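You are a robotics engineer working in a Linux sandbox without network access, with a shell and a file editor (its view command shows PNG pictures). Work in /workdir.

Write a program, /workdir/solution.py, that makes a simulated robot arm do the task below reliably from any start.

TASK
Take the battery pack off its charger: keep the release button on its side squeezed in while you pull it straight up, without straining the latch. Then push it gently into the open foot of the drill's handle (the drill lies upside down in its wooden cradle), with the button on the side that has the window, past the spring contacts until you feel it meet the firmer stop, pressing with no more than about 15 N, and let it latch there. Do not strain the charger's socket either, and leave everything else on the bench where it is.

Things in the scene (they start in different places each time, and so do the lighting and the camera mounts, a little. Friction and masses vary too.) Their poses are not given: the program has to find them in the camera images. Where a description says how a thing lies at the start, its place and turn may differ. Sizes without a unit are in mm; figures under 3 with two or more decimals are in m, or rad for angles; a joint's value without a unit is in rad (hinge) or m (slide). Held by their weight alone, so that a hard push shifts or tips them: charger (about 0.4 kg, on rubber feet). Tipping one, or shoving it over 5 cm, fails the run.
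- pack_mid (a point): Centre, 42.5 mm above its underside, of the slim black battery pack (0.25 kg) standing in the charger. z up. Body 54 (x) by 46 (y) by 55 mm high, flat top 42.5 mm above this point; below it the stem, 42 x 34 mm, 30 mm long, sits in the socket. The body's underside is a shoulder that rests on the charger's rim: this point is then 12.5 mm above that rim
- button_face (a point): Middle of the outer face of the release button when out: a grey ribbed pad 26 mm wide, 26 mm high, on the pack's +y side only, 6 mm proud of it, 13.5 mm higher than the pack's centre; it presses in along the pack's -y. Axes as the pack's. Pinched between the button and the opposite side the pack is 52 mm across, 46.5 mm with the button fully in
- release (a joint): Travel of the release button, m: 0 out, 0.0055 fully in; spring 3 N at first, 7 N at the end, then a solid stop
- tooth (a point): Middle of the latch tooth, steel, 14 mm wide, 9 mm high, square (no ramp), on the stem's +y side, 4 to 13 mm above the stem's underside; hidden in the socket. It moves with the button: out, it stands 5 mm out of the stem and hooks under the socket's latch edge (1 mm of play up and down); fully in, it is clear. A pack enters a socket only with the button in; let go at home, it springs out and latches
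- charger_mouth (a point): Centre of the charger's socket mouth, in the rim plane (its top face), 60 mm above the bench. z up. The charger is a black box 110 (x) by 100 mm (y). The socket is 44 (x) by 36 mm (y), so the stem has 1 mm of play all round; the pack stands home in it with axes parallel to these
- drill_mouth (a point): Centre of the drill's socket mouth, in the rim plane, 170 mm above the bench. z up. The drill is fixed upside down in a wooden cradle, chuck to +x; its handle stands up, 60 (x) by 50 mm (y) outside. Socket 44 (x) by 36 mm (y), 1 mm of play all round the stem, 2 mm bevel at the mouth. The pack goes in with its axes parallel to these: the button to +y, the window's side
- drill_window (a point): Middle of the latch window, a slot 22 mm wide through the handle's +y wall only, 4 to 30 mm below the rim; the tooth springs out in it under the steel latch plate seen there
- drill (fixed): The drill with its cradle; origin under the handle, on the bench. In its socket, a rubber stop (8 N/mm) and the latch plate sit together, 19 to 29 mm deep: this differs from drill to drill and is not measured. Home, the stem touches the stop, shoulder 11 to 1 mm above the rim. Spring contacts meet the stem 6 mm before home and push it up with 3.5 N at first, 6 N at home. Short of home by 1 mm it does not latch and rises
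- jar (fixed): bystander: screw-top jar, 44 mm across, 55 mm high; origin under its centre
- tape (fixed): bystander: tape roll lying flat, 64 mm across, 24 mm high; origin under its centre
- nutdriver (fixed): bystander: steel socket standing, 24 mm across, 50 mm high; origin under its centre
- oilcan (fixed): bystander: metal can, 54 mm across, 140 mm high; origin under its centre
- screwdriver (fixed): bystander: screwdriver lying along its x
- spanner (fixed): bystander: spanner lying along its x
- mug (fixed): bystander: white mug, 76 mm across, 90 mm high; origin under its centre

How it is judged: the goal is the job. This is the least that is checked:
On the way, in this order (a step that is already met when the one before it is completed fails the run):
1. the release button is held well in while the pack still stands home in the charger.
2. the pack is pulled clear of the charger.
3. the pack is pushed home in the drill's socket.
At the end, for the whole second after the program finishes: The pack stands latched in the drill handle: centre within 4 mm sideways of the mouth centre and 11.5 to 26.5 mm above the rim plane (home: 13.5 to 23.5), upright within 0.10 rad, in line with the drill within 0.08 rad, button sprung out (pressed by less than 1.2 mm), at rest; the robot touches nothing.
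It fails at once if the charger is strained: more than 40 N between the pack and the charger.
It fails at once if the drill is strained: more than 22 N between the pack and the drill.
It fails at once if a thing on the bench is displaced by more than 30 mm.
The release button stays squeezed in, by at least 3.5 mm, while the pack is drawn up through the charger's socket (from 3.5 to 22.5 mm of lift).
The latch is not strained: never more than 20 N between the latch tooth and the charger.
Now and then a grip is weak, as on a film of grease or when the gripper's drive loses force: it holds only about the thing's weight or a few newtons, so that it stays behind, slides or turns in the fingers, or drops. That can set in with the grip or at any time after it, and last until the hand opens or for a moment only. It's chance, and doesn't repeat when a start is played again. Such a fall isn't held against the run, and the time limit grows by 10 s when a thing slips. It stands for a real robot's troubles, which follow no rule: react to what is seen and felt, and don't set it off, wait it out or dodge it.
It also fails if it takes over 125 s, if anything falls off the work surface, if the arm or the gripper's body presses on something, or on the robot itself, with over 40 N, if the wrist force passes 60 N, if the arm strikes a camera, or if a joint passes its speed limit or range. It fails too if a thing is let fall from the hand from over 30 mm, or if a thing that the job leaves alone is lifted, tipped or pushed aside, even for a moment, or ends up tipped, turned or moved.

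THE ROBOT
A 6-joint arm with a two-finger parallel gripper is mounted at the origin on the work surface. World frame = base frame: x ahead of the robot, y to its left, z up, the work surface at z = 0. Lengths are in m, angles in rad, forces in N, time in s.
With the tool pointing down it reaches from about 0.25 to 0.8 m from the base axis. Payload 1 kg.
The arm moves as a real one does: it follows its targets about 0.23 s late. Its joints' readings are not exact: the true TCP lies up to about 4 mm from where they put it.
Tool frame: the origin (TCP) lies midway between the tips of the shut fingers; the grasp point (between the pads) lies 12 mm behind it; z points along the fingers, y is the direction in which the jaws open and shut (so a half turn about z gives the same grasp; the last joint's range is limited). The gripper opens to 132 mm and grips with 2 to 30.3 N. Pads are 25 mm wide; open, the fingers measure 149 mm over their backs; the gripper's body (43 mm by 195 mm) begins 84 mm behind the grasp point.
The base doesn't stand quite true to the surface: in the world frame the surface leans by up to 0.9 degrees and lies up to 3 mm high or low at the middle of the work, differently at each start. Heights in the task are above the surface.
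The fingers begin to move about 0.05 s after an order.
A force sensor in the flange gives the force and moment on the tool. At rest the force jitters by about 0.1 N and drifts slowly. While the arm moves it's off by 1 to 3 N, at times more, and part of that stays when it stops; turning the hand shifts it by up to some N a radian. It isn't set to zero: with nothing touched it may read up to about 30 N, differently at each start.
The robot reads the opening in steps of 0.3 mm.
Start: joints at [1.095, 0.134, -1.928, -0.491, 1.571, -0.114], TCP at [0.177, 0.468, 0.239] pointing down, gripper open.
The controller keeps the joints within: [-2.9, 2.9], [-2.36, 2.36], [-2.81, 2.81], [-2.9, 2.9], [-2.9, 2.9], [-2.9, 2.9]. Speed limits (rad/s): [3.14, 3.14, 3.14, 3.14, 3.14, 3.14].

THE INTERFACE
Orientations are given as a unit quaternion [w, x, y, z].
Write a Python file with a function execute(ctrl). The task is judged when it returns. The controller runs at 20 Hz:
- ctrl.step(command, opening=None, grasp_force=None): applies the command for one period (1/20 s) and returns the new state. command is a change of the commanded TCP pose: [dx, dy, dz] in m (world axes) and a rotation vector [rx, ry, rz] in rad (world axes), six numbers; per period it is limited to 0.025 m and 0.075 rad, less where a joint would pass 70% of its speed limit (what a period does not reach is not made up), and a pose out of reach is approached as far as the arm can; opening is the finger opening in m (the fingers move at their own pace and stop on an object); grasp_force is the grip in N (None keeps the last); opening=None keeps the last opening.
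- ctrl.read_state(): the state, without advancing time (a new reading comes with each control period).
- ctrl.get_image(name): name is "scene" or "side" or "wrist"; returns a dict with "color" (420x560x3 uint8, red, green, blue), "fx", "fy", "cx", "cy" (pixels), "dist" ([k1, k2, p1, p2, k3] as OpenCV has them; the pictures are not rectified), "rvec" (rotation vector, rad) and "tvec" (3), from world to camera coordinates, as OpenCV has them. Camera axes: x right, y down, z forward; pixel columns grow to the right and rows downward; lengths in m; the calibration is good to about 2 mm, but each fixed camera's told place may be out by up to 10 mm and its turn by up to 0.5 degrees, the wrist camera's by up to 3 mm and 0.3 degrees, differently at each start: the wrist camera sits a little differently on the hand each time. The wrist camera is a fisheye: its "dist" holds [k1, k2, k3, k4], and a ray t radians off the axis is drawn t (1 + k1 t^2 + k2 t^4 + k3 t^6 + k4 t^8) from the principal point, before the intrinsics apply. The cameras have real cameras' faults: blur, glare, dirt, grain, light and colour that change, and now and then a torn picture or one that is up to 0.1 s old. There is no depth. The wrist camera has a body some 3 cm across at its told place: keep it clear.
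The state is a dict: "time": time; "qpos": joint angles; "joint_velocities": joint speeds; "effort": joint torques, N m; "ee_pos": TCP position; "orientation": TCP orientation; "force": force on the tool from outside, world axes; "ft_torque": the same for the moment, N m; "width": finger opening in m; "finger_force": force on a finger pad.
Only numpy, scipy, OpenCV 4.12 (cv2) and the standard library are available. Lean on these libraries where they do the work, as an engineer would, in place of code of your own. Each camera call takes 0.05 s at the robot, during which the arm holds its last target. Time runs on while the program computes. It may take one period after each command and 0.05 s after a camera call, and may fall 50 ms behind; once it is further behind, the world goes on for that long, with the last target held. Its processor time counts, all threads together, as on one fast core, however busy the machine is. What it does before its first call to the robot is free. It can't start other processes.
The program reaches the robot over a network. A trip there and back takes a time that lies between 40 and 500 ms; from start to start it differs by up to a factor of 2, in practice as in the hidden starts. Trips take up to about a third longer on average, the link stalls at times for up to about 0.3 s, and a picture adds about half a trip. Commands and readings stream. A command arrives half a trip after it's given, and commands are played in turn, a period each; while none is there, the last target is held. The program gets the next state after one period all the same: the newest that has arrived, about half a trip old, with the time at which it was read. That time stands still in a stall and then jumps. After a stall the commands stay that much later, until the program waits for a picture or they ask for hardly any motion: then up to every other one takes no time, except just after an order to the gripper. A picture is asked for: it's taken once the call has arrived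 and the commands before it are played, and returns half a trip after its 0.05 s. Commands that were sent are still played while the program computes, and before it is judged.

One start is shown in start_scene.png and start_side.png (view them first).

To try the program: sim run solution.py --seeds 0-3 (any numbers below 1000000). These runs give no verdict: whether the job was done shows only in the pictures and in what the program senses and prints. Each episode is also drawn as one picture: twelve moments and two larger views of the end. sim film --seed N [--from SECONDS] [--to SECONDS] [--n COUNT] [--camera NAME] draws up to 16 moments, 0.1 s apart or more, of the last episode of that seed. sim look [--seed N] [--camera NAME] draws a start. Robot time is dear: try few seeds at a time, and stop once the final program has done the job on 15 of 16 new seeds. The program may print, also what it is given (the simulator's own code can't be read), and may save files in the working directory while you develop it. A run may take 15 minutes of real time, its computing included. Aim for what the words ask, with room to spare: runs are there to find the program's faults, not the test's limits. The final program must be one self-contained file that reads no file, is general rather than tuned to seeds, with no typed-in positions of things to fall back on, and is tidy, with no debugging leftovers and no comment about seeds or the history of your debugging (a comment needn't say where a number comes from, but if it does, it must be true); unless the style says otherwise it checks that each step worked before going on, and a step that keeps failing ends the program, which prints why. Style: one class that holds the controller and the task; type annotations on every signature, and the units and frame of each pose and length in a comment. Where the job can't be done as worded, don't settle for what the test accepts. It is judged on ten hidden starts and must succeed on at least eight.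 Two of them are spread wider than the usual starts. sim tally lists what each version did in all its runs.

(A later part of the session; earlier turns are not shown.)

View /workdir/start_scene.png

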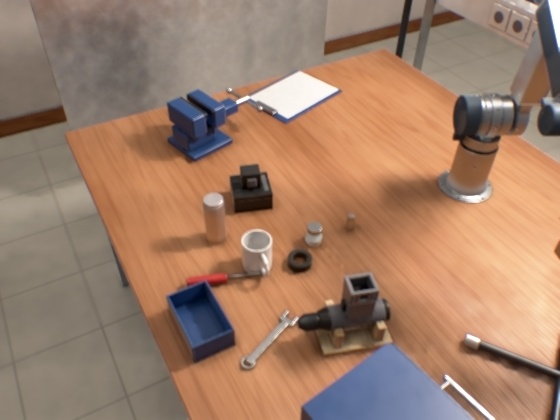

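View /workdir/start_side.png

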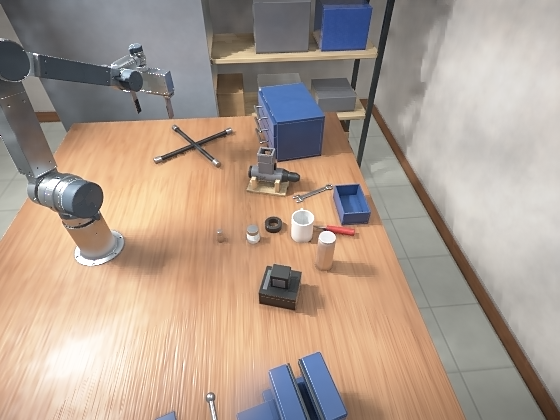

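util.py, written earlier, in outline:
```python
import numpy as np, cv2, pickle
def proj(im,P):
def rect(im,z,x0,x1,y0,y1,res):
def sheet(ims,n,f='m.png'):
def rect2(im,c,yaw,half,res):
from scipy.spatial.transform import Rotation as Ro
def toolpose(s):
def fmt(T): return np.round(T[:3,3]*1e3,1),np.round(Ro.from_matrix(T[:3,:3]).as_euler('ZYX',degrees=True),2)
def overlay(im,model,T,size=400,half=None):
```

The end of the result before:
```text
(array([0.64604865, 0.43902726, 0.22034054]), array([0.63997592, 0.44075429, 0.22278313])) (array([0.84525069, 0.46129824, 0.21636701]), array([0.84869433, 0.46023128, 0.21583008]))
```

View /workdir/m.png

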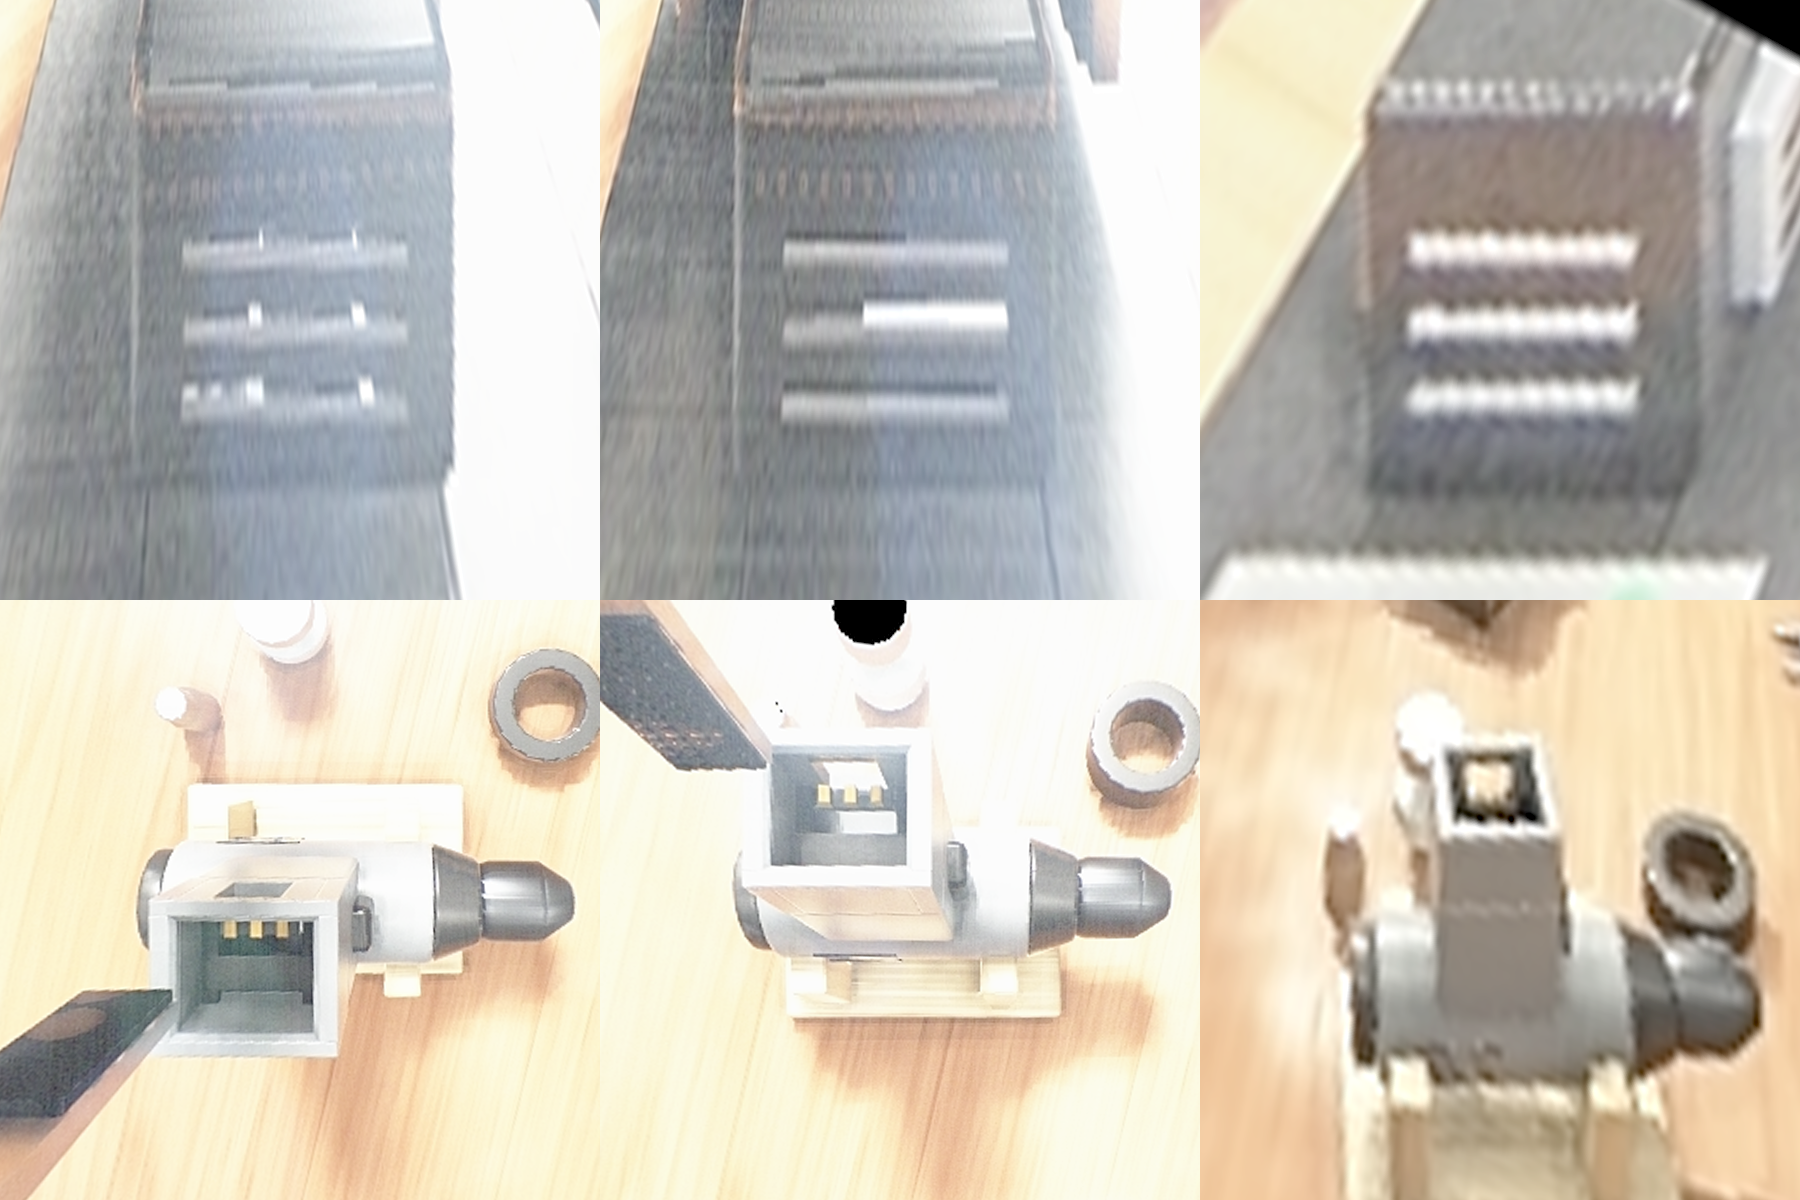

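```bash
cd /workdir; cat > solution.py <<'E'
"""Move a battery pack from its charger into the handle of a drill.

Units are m, rad, N and s. A pose is a 4x4 matrix, in the world frame unless a comment says otherwise.
Object frames have z up and the button or window side at +y. Their origins are:
  charger, drill: the centre of the socket mouth, in the rim plane;
  pack: the centre of its shoulder, so a pack that is home in the charger has the charger's pose.
"""
from __future__ import annotations

from typing import Any, Callable, Sequence

import cv2
import numpy as np
from numpy.typing import ArrayLike
from scipy.optimize import least_squares
from scipy.spatial.transform import Rotation

Array = np.ndarray
View = dict[str, Any]  # a wrist picture with its calibration, see make_view
Box = tuple[Array, Array]  # lowest and highest corner, m, object frame

MM = 1e-3
PERIOD = 0.05  # s, one control step

# Where the search looks: m, world frame.
BENCH_X = (0.24, 0.74)
BENCH_Y = (-0.44, 0.44)
SURVEY_SPOTS = ((0.49, 0.22, 0.39), (0.49, 0.0, 0.39), (0.49, -0.22, 0.39))  # TCP places
CHARGER_RIM = 0.060  # m above the bench
DRILL_RIM = 0.170  # m above the bench
TRAVEL_HEIGHT = 0.245  # m, world z of the TCP at which a held pack clears the drill

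# The pack: m, pack frame.
STEM = 30 * MM  # length below the shoulder
GRIP_POINT = np.array([0.0, 0.25, 14.0]) * MM  # TCP that puts the pads on the pressed button
PACK_BODY = (np.array([-26, -22, 0]) * MM, np.array([26, 22, 53]) * MM)

# Finger openings, m.
WIDE_OPEN = 0.132
BESIDE_PACK = 0.066
BUTTON_OUT = 0.052
BUTTON_IN = (0.0445, 0.0475)  # range of readings with the button fully pressed

GRIP_FORCE = 30.0  # N
SEAT_FORCE = 10.5  # N on the drill at which the push ends; the contacts alone give at most 6 N
HAND_ROW = 380  # px; the gripper's body fills the wrist picture below this row
FINGERS_DOWN = np.diag([1.0, -1.0, -1.0, 1.0])  # tool pose in a frame with z up


# ---------------------------------------------------------------- poses

def make_pose(position: ArrayLike = (0.0, 0.0, 0.0), yaw: float = 0.0) -> Array:
    """Upright pose at `position` (m), turned by `yaw` (rad) about z."""
    pose = np.eye(4)
    pose[:3, :3] = cv2.Rodrigues(np.array([0.0, 0.0, yaw]))[0]
    pose[:3, 3] = position
    return pose


def twist(change: ArrayLike) -> Array:
    """Pose made of a shift (m) and a rotation vector (rad), six numbers."""
    change = np.asarray(change, float)
    pose = np.eye(4)
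    pose[:3, :3] = cv2.Rodrigues(change[3:])[0]
    pose[:3, 3] = change[:3]
    return pose


def difference(start: Array, end: Array) -> Array:
    """Shift (m) and rotation vector (rad) from one pose to another, in the axes of their parent frame."""
    turn = Rotation.from_matrix(end[:3, :3] @ start[:3, :3].T)
    return np.r_[end[:3, 3] - start[:3, 3], turn.as_rotvec()]


def transform(pose: Array, points: ArrayLike) -> Array:
    """Points (m) of the pose's own frame, in its parent frame."""
    return np.asarray(points) @ pose[:3, :3].T + pose[:3, 3]


def yaw_of(pose: Array) -> float:
    """Heading (rad) of the pose's x axis."""
    return float(np.arctan2(pose[1, 0], pose[0, 0]))


def upright(pose: Array) -> Array:
    """The pose without its lean."""
    return make_pose(pose[:3, 3], yaw_of(pose))


def raised(pose: Array, height: float) -> Array:
    """The pose moved up by `height` (m) along world z."""
    return make_pose((0.0, 0.0, height)) @ pose


# ---------------------------------------------------------------- edge models
# A model has one row for each short piece of edge, in the object's frame:
# start (3, m), end (3, m), outward normal (3), contrast (+1 brighter outside, -1 darker, 0 either), group.

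def edge(start: ArrayLike, end: ArrayLike, normal: ArrayLike, contrast: int, group: int) -> Array:
    """Model rows for a straight edge; `start` and `end` are in mm, object frame."""
    count = max(1, round(np.linalg.norm(np.subtract(end, start)) / 18))
    cuts = np.linspace(start, end, count + 1) * MM
    return np.array([[*a, *b, *normal, contrast, group] for a, b in zip(cuts, cuts[1:])])


def rectangle(size: Sequence[float], centre: ArrayLike, contrast: int, group: int, trim: float = 2.0) -> Array:
    """Model rows for a level rectangle, less `trim` at its corners; all in mm, object frame."""
    sides = []
    for axis in (0, 1):
        along = np.eye(3)[1 - axis] * (size[1 - axis] / 2 - trim)
        for normal in (np.eye(3)[axis], -np.eye(3)[axis]):
            middle = centre + normal * size[axis] / 2
            sides.append(edge(middle - along, middle + along, normal, contrast, group))
    return np.vstack(sides)


CHARGER_MODEL = np.vstack([
    rectangle((110, 100), (0, 0, 0), 0, 0),  # top face
    rectangle((11.5, 70), (-40.7, 0, 0), -1, 1),  # light label, on the -x side only
    rectangle((52, 44), (0, 0, 54.5), 0, 2, trim=4),  # rounded top of the pack
])
DRILL_MODEL = np.vstack([
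    rectangle((60, 50), (0, 0, 0), 0, 0),  # outside of the rim
    rectangle((44, 36), (0, 0, -2), 1, 1),  # dark socket, below the bevel
])
CHUCK = np.array([[[x, y, -105] for x in range(92, 126, 4)] for y in (-10, 0, 10)]) * MM  # m, drill frame


# ---------------------------------------------------------------- vision

def make_view(image: dict[str, Any], tool: Array, width: float) -> View:
    """Prepare a wrist picture taken with the TCP at `tool` and the fingers `width` (m) apart."""
    colour = cv2.GaussianBlur(image["color"].astype(np.float32), (0, 0), 0.7)
    view = {
        "colour": colour / max(float(np.percentile(colour[::8, ::8], 90)), 1.0),
        "camera": twist(np.r_[image["tvec"], image["rvec"]]),  # world to camera coordinates
        "matrix": np.array([[image["fx"], 0, image["cx"]], [0, image["fy"], image["cy"]], [0, 0, 1]]),
        "dist": np.asarray(image["dist"], float),
        "tool": tool,
        "clear": np.zeros(colour.shape[:2], np.uint8),  # 1 where the hand is not in the way
    }
    view["clear"][3:HAND_ROW, 3:-3] = 1
    for side in (-1, 1):
        finger = [(x, side * (width / 2 + y), z)  # m, tool frame
                  for x in (-0.017, 0.017) for y in (-0.003, 0.014) for z in (-0.09, -0.05, 0.003)]
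        outline = cv2.convexHull(project(view, transform(tool, finger)).astype(np.int32))
        cv2.fillConvexPoly(view["clear"], outline, 0)
    return view


def remounted(view: View, mount: Array) -> View:
    """The view with its camera corrected by `mount`, a pose in the camera frame."""
    return {**view, "camera": mount @ view["camera"]}


def project(view: View, points: Array) -> Array:
    """Pixels of points (m, world frame)."""
    local = transform(view["camera"], points).reshape(-1, 1, 3)
    rays = local[..., :2] / np.maximum(local[..., 2:], MM)
    return cv2.fisheye.distortPoints(rays, view["matrix"], view["dist"]).reshape(*points.shape[:-1], 2)


def sample(picture: Array, pixels: Array) -> Array:
    """Values of a picture at a two-dimensional array of pixels; zero outside it."""
    return cv2.remap(picture, pixels.astype(np.float32), None, cv2.INTER_LINEAR)


def hidden_by(box: Box, points: Array, eye: Array) -> Array:
    """Whether the box blocks the sight from `eye` to each point (all m, object frame)."""
    ray = eye - points + 1e-9
    first, second = (box[0] - points) / ray, (box[1] - points) / ray
    enter, leave = np.minimum(first, second).max(-1), np.maximum(first, second).min(-1)
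    return (enter < leave) & (leave > 0)


def find_outlines(views: list[View], model: Array, height: float, count: int) -> list[Array]:
    """The `count` upright poses at world z = `height` (m) where the model's rim best matches the views."""
    cell = 2.5 * MM
    xs, ys = np.arange(*BENCH_X, cell), np.arange(*BENCH_Y, cell)
    grid = np.stack(np.broadcast_arrays(xs[None], ys[:, None], height), -1)
    # Edge directions as complex numbers of twice the angle, so that either contrast counts alike.
    field, seen = np.zeros(grid.shape[:2], complex), np.zeros(grid.shape[:2])
    for view in views:
        pixels = project(view, grid)
        plan = cv2.GaussianBlur(np.log(sample(view["colour"], pixels) + 0.1), (0, 0), 0.6)
        clear = cv2.erode(sample(view["clear"], pixels), np.ones((5, 5)))
        doubled = (((cv2.Sobel(plan, -1, 1, 0) + 1j * cv2.Sobel(plan, -1, 0, 1)) / 8) ** 2).mean(-1)
        field += clear * doubled / (np.abs(doubled) + 0.05 ** 2)
        seen += clear
    field /= np.maximum(seen, 1.5)
    parts = [cv2.GaussianBlur(part.astype(np.float32), (0, 0), 0.7) for part in (field.real, field.imag)]

    rim = model[(np.abs(model[:, 2]) < 3 * MM) & (model[:, 9] >= 0)]
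    points = np.linspace(rim[:, 0:3], rim[:, 3:6], 9, axis=1)
    half = int(np.linalg.norm(points, axis=-1).max() / cell) + 2
    yaws = np.radians(np.arange(-90, 90, 5))
    scores = []
    for yaw in yaws:
        cells = np.rint(transform(make_pose(yaw=yaw), points) / cell).astype(int) + half
        kernel = np.zeros((2 * half + 1, 2 * half + 1), np.complex64)
        headings = np.arctan2(rim[:, 7:8], rim[:, 6:7]) + yaw
        np.add.at(kernel, (cells[..., 1], cells[..., 0]), np.exp(2j * headings))
        scores.append(sum(cv2.filter2D(part, -1, weights.copy(), borderType=cv2.BORDER_CONSTANT)
                          for part, weights in zip(parts, (kernel.real, kernel.imag))))
    best, best_yaw = np.max(scores, 0), yaws[np.argmax(scores, 0)]
    poses = []
    for _ in range(count):
        col, row = cv2.minMaxLoc(best)[3]
        poses.append(make_pose(grid[row, col], best_yaw[row, col]))
        cv2.circle(best, (col, row), 10, -1, -1)
    return poses


def match_edges(view: View, model: Array, pose: Array, reach: float,
                solid: Box | None) -> tuple[Array, Array, Array, Array]:
    """Look up to `reach` px to either side of each visible piece of the model for its edge.

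    Returns the visible rows, the pixels found, the unit normals in the picture and weights from 0 to 1.
    """
    points = np.linspace(model[:, 0:3], model[:, 3:6], 16, axis=1)
    pixels = project(view, transform(pose, points))
    visible = sample(view["clear"], pixels).all(1)
    if solid is not None:
        visible &= ~hidden_by(solid, points, np.linalg.inv(view["camera"] @ pose)[:3, 3]).any(1)
    along = pixels[:, -1] - pixels[:, 0]
    normal = along[:, ::-1] * (1, -1) / (np.linalg.norm(along, axis=1, keepdims=True) + 1e-9)
    outward = project(view, transform(pose, points[:, 0] + MM * model[:, 6:9])) - pixels[:, 0]
    normal *= np.sign((normal * outward).sum(1))[:, None]

    offsets = np.arange(-reach - 1, reach + 1.01, 0.5)
    probes = pixels[:, :, None] + offsets[:, None] * normal[:, None, None]
    colours = sample(view["colour"], probes.reshape(len(model), -1, 2)).reshape(*probes.shape[:3], 3)
    profile = np.log(colours.mean(1) + 0.3)
    slope, offsets, contrast = profile[:, 2:] - profile[:, :-2], offsets[1:-1], model[:, 9:10]
    strength = np.where(contrast == 0, np.sqrt((slope ** 2).mean(-1)), np.maximum(contrast * slope.mean(-1), 0))
    inner = strength[:, 1:-1]
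    peaks = (inner >= strength[:, :-2]) & (inner > strength[:, 2:])
    merit = peaks * np.sqrt(inner) * np.exp(-0.5 * (offsets[1:-1] / (0.6 * reach)) ** 2)
    index = merit.argmax(1) + 1
    left, top, right = (strength[np.arange(len(model)), index + k] for k in (-1, 0, 1))
    shift = offsets[index] + 0.25 * np.clip((right - left) / (2 * top - left - right + 1e-9), -1, 1)
    found = project(view, transform(pose, points.mean(1))) + normal * shift[:, None]
    weight = peaks.any(1) * top ** 2 / (top ** 2 + 0.025 ** 2)
    return model[visible], found[visible], normal[visible], weight[visible]


def fit_model(views: list[View], model: Array, start: Array, spread: ArrayLike, reaches: Sequence[float],
              solid: Box | None = None, mount_spread: ArrayLike = (0.0,) * 6) -> tuple[Array, Array, float]:
    """Fit an edge model to the views, once for each search reach (px), beginning at the pose `start`.

    `spread` is how far the pose may be out (m and rad, object frame) and `mount_spread` how far the
    camera's mount may be (m and rad, camera frame). Returns the pose, the correction of the mount and
    the share of the model's edges that the pictures support.
    """
    # Blur makes outlines look a little larger or smaller, so each group may grow by a fraction of a mm.
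    scale = np.r_[spread, mount_spread, np.full(int(model[:, 10].max()) + 1, 0.3 * MM)]
    free = np.flatnonzero(scale)

    def unpack(state: Array) -> tuple[Array, Array, Array]:
        values = np.zeros(len(scale))
        values[free] = state * scale[free]
        return start @ twist(values[:6]), twist(values[6:12]), values[12:]

    def misses(state: Array) -> Array:
        pose, mount, growth = unpack(state)
        distances = []
        for view, (rows, found, normal, _) in matches:
            middle = (rows[:, 0:3] + rows[:, 3:6]) / 2 + rows[:, 6:9] * growth[rows[:, 10].astype(int), None]
            distances.append(((project(remounted(view, mount), transform(pose, middle)) - found) * normal).sum(1))
        return np.concatenate(distances)

    def cost(state: Array) -> Array:
        miss = misses(state) / max(0.6, reach / 5)
        return np.r_[np.sign(miss) * np.sqrt(weight * np.log1p(miss ** 2)), state]  # Cauchy loss, Gaussian prior

    best = np.zeros(len(free))
    for reach in reaches:
        pose, mount, _ = unpack(best)
        matches = [(view, match_edges(remounted(view, mount), model, pose, reach, solid)) for view in views]
        matches = [(view, match) for view, match in matches if len(match[0])]
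        if not matches:
            return start, np.eye(4), 0.0
        weight = np.concatenate([match[3] for _, match in matches])
        best = least_squares(cost, best, max_nfev=10, xtol=1e-3, ftol=1e-3).x
    support = np.sum(weight * np.exp(-0.5 * (misses(best) / 0.8) ** 2)) / max(len(weight), len(model))
    return *unpack(best)[:2], float(support)


def chuck_first(views: list[View], drill: Array) -> Array:
    """Of the drill's pose and its half turn, the one with the black chuck, not bare wood, at +x."""
    choices = [drill, drill @ make_pose(yaw=np.pi)]
    reds = []
    for pose in choices:
        spots = [(view, project(view, transform(pose, CHUCK))) for view in views]
        seen = np.concatenate([sample(v["colour"], px)[sample(v["clear"], px) > 0, 0] for v, px in spots])
        reds.append(np.median(seen) if len(seen) else np.inf)
    return choices[int(np.argmin(reds))]


# ---------------------------------------------------------------- the task

class BatterySwap:
    """Holds the controller and carries out the task."""

    def __init__(self, ctrl: Any) -> None:
        self.ctrl = ctrl
        self.states: list[dict[str, Any]] = [ctrl.read_state()]
        self.target = self.tool()  # commanded TCP pose
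        self.mount = np.eye(4)  # correction of the wrist camera's mount, camera frame
        self.charger = np.eye(4)
        self.drill = np.eye(4)
        self.hand_turn = 0.0  # rad, 0 or pi: heading of the tool less that of the pack
        self.held = np.eye(4)  # pose of the gripped pack, tool frame

    # ---- sensing

    @property
    def state(self) -> dict[str, Any]:
        """The newest reading."""
        return self.states[-1]

    def tool(self) -> Array:
        """Measured TCP pose."""
        pose = make_pose(self.state["ee_pos"])
        pose[:3, :3] = Rotation.from_quat(np.roll(self.state["orientation"], -1)).as_matrix()
        return pose

    def force(self, readings: int = 2) -> Array:
        """Force on the tool (N, world axes, not zeroed), averaged over the last readings."""
        return np.mean([state["force"] for state in self.states[-readings:]], axis=0)

    def look(self) -> View:
        """Take a wrist picture."""
        image = self.ctrl.get_image("wrist")
        self.states.append(self.ctrl.read_state())
        return remounted(make_view(image, self.tool(), self.state["width"]), self.mount)

    def say(self, message: str) -> None:
        """Print a line of progress."""
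        print(f"{self.state['time']:6.1f} s  {message}")

    # ---- moving

    def step(self, change: ArrayLike = (0.0,) * 6, opening: float | None = None) -> None:
        """Shift (m) and turn (rad) the commanded pose in world axes, for one period."""
        change = np.asarray(change, float)
        self.states.append(self.ctrl.step(change, opening, GRIP_FORCE))
        self.target = self.target.copy()
        self.target[:3, :3] = cv2.Rodrigues(change[3:])[0] @ self.target[:3, :3]
        self.target[:3, 3] += change[:3]

    def wait(self, seconds: float, opening: float | None = None, until: Callable[[], bool] | None = None) -> bool:
        """Hold the commanded pose for `seconds`, or `until` a condition is met; says whether it was."""
        for _ in range(round(seconds / PERIOD)):
            self.step(opening=opening)
            if until is not None and until():
                return True
        return False

    def move(self, goal: Array, speed: float = 0.25, opening: float | None = None,
             stop: Callable[[], bool] | None = None) -> bool:
        """Command a smooth straight move at a mean `speed` (m/s); False if `stop` ended it early."""
        change = difference(self.target, goal)
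        distance, angle = np.linalg.norm(change[:3]), np.linalg.norm(change[3:])
        seconds = max(distance / speed, angle / 0.9, 2.2 * np.sqrt(distance), 0.2)
        phase = np.linspace(0, 1, int(seconds / PERIOD) + 2)
        for share in np.diff(3 * phase ** 2 - 2 * phase ** 3):
            self.step(change * share, opening)
            if stop is not None and stop():
                return False
        return True

    def settle(self) -> None:
        """Wait in free space for the arm to catch up with its commands."""
        self.wait(0.3)
        self.wait(1.7, until=lambda: np.linalg.norm(difference(self.tool(), self.target)[:3]) < 0.25 * MM)

    def travel(self, goal: Array) -> None:
        """Go to a TCP pose with the empty hand, passing above everything on the bench."""
        if np.linalg.norm(goal[:2, 3] - self.target[:2, 3]) > 0.1:
            for pose in (self.target, goal):
                if pose is goal or pose[2, 3] < TRAVEL_HEIGHT:
                    self.move(raised(pose, max(TRAVEL_HEIGHT - pose[2, 3], 0.0)))
        self.move(goal)

    def hand_at(self, thing: Array, offset: ArrayLike, turn: float = 0.0) -> Array:
        """Downward TCP pose at `offset` (m, the thing's frame), turned by `turn` (rad) from the grip."""
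        return make_pose(transform(thing, offset), yaw_of(thing) + self.hand_turn + turn) @ FINGERS_DOWN

    # ---- finding things

    def survey(self) -> None:
        """Find the charger and the drill roughly, from high above the bench."""
        views = []
        for spot in SURVEY_SPOTS:
            self.move(make_pose(spot) @ FINGERS_DOWN, speed=0.3)
            self.wait(0.3)
            views.append(self.look())
        spread = (5 * MM, 5 * MM, 5 * MM, 0, 0, 0.1)
        fits = [fit_model(views, DRILL_MODEL, pose, spread, (5, 3, 2))
                for pose in find_outlines(views, DRILL_MODEL, DRILL_RIM, 3)]
        drill, _, drill_support = max(fits, key=lambda fit: fit[2])
        self.drill = chuck_first(views, drill)
        fits = [fit_model(views, CHARGER_MODEL, pose @ make_pose(yaw=turn), spread, (5, 3, 2), PACK_BODY)
                for pose in find_outlines(views, CHARGER_MODEL, CHARGER_RIM, 2)
                for turn in np.arange(4) * np.pi / 2]
        self.charger, _, charger_support = max(fits, key=lambda fit: fit[2])
        self.say(f"survey: edge support {drill_support:.2f} for the drill, {np.round([f[2] for f in fits],2)} for the charger")
        # The first reading sags a little below the first target: take the target from the arm at rest.
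        self.wait(0.5)
        self.target = self.tool()

    def close_ups(self, thing: Array, stations: Sequence[tuple[float, float, float, float]]) -> list[View]:
        """Pictures from TCP stations (x, y, z in mm and a turn in rad, in the axes of the hand over the thing)."""
        views = []
        for *offset, turn in stations:
            offset = transform(make_pose(yaw=self.hand_turn), np.array(offset) * MM)
            self.travel(self.hand_at(thing, offset, turn))
            self.wait(0.5)
            views.append(self.look())
        return views

    def measure(self) -> None:
        """Measure the drill and the charger from close by; turning the hand also shows the camera's mount."""
        spread = (5 * MM, 5 * MM, 5 * MM, 0.01, 0.01, 0.1)
        drill_views = self.close_ups(self.drill, ((-25, -45, 30, 0), (-65, 0, 25, 0), (-25, 55, 30, 0), (0, 0, 25, 0)))
        views = self.close_ups(self.charger, ((-5, 0, 100, 0.9), (-65, 0, 100, 0), (-5, 0, 100, -0.9), (0, 0, 80, 0)))
        self.charger, self.mount, support = fit_model(views, CHARGER_MODEL, self.charger, spread, (12, 6, 3, 2), PACK_BODY,
                                                      (2 * MM,) * 3 + (0.004,) * 3)
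        self.say(f"charger {support:.2f} {np.round(difference(np.eye(4), self.charger)*1e3,1)} mount {np.round(difference(np.eye(4), self.mount)*1e3,1)}")
        self.drill, _, support = fit_model([remounted(v, self.mount) for v in drill_views], DRILL_MODEL, self.drill, spread, (12, 6, 3, 2))
        self.say(f"drill {support:.2f} {np.round(difference(np.eye(4), self.drill)*1e3,1)}")

    # ---- handling the pack

    def button_held(self) -> bool:
        """Whether the opening shows the pack between the pads with its button in."""
        return BUTTON_IN[0] < self.state["width"] < BUTTON_IN[1]

    def grip(self, pack: Array) -> None:
        grasp = self.hand_at(pack, GRIP_POINT + (0, 0.5 * MM, 0))
        self.move(raised(grasp, -4 * MM), speed=0.07, opening=BESIDE_PACK)
        self.wait(0.2)
        self.move(grasp, speed=0.01)
        self.settle()
        self.wait(0.3)
        self.empty = self.force(6)
        self.say("closing")
        for opening in np.arange(0.060, 0.044, -0.8 * MM):
            self.step(opening=opening)
        self.wait(1.5, 0.03, until=lambda: self.state["finger_force"] > 0.8 * GRIP_FORCE)
        self.look()
        self.held = np.linalg.inv(self.tool()) @ pack
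        self.say(f"gripped {self.state['width']*1e3:.1f} {self.state['finger_force']:.1f} {np.round(self.force() - self.empty,1)}")

    def run(self) -> None:
        self.survey()
        self.measure()
        self.grip(self.charger)
        start = self.target
        self.move(raised(start, 40 * MM), speed=0.02, stop=lambda: not self.button_held())
        self.wait(0.3)
        self.look()
        self.say(f"lifted {self.state['width']*1e3:.1f} {self.state['finger_force']:.1f} {np.round(self.force() - self.empty,1)}")
        self.move(raised(self.target, TRAVEL_HEIGHT - self.target[2, 3]))
        goal = self.hand_at(self.drill, GRIP_POINT + (0, 0, STEM + 4 * MM))
        self.move(raised(goal, TRAVEL_HEIGHT - goal[2, 3]), speed=0.2)
        self.move(goal, speed=0.04)
        self.settle()
        self.look()
        self.say(f"above {self.state['width']*1e3:.1f} {self.state['finger_force']:.1f} {np.round(self.force() - self.empty,1)}")
        self.wait(0.3)
        zero = self.force(6)
        top = self.tool()[2, 3]
        while self.state["time"] < 110:
            load = self.force() - zero
            depth = top - self.tool()[2, 3] - 4 * MM
            if load[2] > SEAT_FORCE or np.linalg.norm(load) > 14 or depth > 0.036 or (depth < 0.008 and load[2] > 5):
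                break
            speed = 1.3 * MM if depth < 2.5 * MM else 3.5 * MM if depth < 13 * MM and load[2] < 2 else 0.17 * MM * (13 - load[2])
            self.step((0, 0, -speed * PERIOD, 0, 0, 0))
        self.wait(0.6)
        self.look()
        self.say(f"pushed {depth*1e3:.1f} {np.round(self.force() - zero,1)}")
        for opening in np.arange(0.046, 0.062, 0.4 * MM):
            self.step(opening=opening)
        self.wait(0.6)
        self.look()
        self.say(f"released {max(s['width'] for s in self.states[-60:] if s['finger_force']>0.4)*1e3:.1f}")
        self.wait(0.4, WIDE_OPEN)
        self.close_ups(self.drill, ((0, 0, 100, 0), (-40, 55, 100, 0)))


def execute(ctrl: Any) -> None:
    """Entry point."""
    BatterySwap(ctrl).run()
E
cat > dev.py <<'E'
import sys,pickle,time,os,traceback,builtins; sys.path.insert(0,'/workdir')
import numpy as np, solution
class W:
    def __init__(s,c): s.c=c; s.log=[]; s.ims=[]; s.msg=[]; s.task=None
    def step(s,cmd,opening=None,grasp_force=None):
        r=s.c.step(cmd,opening,grasp_force); s.log.append((s.task.target[:3,3]+cmd[:3],opening,r)); return r
    def read_state(s): return s.c.read_state()
    def get_image(s,n):
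        im=s.c.get_image(n); s.ims.append((n,im,s.c.read_state())); return im
def execute(ctrl):
    w=W(ctrl); t=solution.BatterySwap(w); w.task=t; name=f'r{int(time.time())%100000}_{os.getpid()}'; print(name)
    say=t.say; t.say=lambda m:(w.msg.append((t.state['time'],m)),say(m))
    try: t.run()
    except Exception: traceback.print_exc(file=sys.stdout)
    finally: pickle.dump(dict(log=w.log,ims=w.ims,msg=w.msg,charger=t.charger,drill=t.drill,mount=t.mount,held=t.held),open(f'/workdir/data/{name}.pkl','wb'))
E
cat > t5.py <<'E'
from util import *
import glob
from solution import *
for f in sorted(glob.glob('data/sv*')):
    o=pickle.load(open(f,'rb')); V=[make_view(x[1],toolpose(x[2]),x[2]['width']) for x in o]
    spread = (5 * MM, 5 * MM, 5 * MM, 0, 0, 0.1)
    d=fit_model(V,DRILL_MODEL,find_outlines(V,DRILL_MODEL,.17,1)[0],spread,(5,3,2))
    c=find_outlines(V,CHARGER_MODEL,.06,1)[0]
    print(fmt(chuck_first(V,d[0])),round(d[2],2),[round(fit_model(V,CHARGER_MODEL,c@make_pose(yaw=k*np.pi/2),spread,(5,3,2),PACK_BODY)[2],2) for k in range(4)])
E
python3 t5.py && sim run dev.py --seeds 1-4
```

```text
(array([ 546.3, -220.2,  173.7]), array([6.46, 0.  , 0.  ])) 0.62 [0.76, 0.45, 0.57, 0.48]
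(array([ 430.2, -302.6,  170.7]), array([20.9,  0. ,  0. ])) 0.7 [0.59, 0.35, 0.48, 0.37]
(array([ 561.5, -206.5,  176.5]), array([-21.72,   0.  ,   0.  ])) 0.72 [0.6, 0.33, 0.49, 0.32]
(array([ 453.1, -149.1,  177.4]), array([-8.88,  0.  ,  0.  ])) 0.64 [0.72, 0.38, 0.58, 0.4]
(array([ 383.6, -331.5,  176.9]), array([17.14,  0.  ,  0.  ])) 0.76 [0.65, 0.27, 0.49, 0.27]
(array([ 579.7, -134.1,  176.1]), array([-6.2,  0. ,  0. ])) 0.6 [0.59, 0.35, 0.5, 0.35]
seed 1: ran (68.59 s, 0.79 s of it while the program computed)
  peaks (forces smoothed over 0.04 s; joint_speed as a share of its limit): {'wrist_N': 9.33, 'joint_speed': 0.48}
  printed:
    r18266_10670
       5.9 s  survey: edge support 0.78 for the drill, [0.76 0.48 0.59 0.43 0.35 0.27 0.33 0.3 ] for the charger
      26.3 s  charger 0.80 [ 564.3 -297.    63.9   -3.5   -0.8  454.5] mount [-2.1  1.3 -0.1 -0.4  0.  -3.3]
      26.3 s  drill 0.76 [568.1 315.4 173.5  -3.3   4.4 -85.4]
      30.3 s  closing
      32.3 s  gripped 45.8 30.0 [-0.9 -1.   0.5]
      35.1 s  lifted 45.8 30.0 [ 0.1 -0.5 -2. ]
      41.1 s  above 45.8 30.0 [-3.3  1.  -1.6]
      60.3 s  pushed 28.6 [-2.  -0.4 11.2]
      63.5 s  released 53.7
seed 2: ran (61.83 s, 0.82 s of it while the program computed)
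  peaks (forces smoothed over 0.04 s; joint_speed as a share of its limit): {'wrist_N': 9.33, 'joint_speed': 0.44}
  printed:
    r18266_10672
       5.7 s  survey: edge support 0.70 for the drill, [0.72 0.3  0.53 0.34 0.32 0.25 0.33 0.22] for the charger
      23.5 s  charger 0.82 [ 486.9  282.8   63.8   -3.7  -11.2 -407.3] mount [ 1.   1.2 -0.2 -3.4  0.  -4. ]
      23.5 s  drill 0.68 [ 503.1  -72.1  170.2    0.8    1.9 -440.1]
      27.2 s  closing
      29.1 s  gripped 46.1 29.9 [-2.8 -4.   3. ]
      31.9 s  lifted 46.1 29.9 [ 0.1  1.1 -3.3]
      36.5 s  above 46.1 29.9 [ 0.3  1.2 -2.3]
      53.7 s  pushed 25.8 [-3.4  2.2 11.4]
      56.8 s  released 54.2
seed 3: ran (66.76 s, 0.81 s of it while the program computed)
  peaks (forces smoothed over 0.04 s; joint_speed as a share of its limit): {'wrist_N': 10.95, 'joint_speed': 0.53}
  printed:
    r18266_10673
       5.9 s  survey: edge support 0.83 for the drill, [0.65 0.38 0.48 0.36 0.25 0.32 0.3  0.23] for the charger
      26.1 s  charger 0.81 [ 564.4 -236.9   59.   -11.1   -3.8   88.6] mount [ 0.2  0.1 -0.1 -0.3 -0.2 -2.6]
      26.1 s  drill 0.80 [ 392.7  228.9  169.     1.    -5.8 -333.1]
      30.1 s  closing
      32.1 s  gripped 45.8 30.0 [-0.7 -1.5  0.8]
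      35.0 s  lifted 45.8 30.0 [ 0.2  0.3 -3.6]
      40.5 s  above 45.8 30.0 [-1.1 -1.2 -1.6]
      58.3 s  pushed 27.3 [-2.5 -2.4 12.3]
      61.5 s  released 54.5
seed 4: ran (67.76 s, 0.78 s of it while the program computed)
  peaks (forces smoothed over 0.04 s; joint_speed as a share of its limit): {'wrist_N': 10.36, 'joint_speed': 0.43}
  printed:
    r18267_10676
       6.2 s  survey: edge support 0.64 for the drill, [0.71 0.31 0.48 0.45 0.28 0.32 0.25 0.32] for the charger
      25.5 s  charger 0.90 [ 575.3  284.1   63.    -7.5    9.  -415.6] mount [ 0.7 -0.5  0.1  0.1 -1.8 -7.8]
      25.5 s  drill 0.79 [ 503.9 -252.3  175.2   -3.3    3.6 -325.2]
      29.6 s  closing
      31.8 s  gripped 45.8 30.0 [-1.4 -2.3  0.2]
      34.7 s  lifted 45.8 30.0 [ 0.1  0.5 -2.4]
      40.6 s  above 45.8 30.0 [ 0.2 -0.  -1.8]
      59.1 s  pushed 27.6 [-3.1  0.8 12. ]
      62.4 s  released 52.8
seed 1 drawn, picture: /workdir/pics/film_13_1.png
seed 2 drawn, picture: /workdir/pics/film_13_2.png
seed 3 drawn, picture: /workdir/pics/film_13_3.png
seed 4 drawn, picture: /workdir/pics/film_13_4.png
4 run
```

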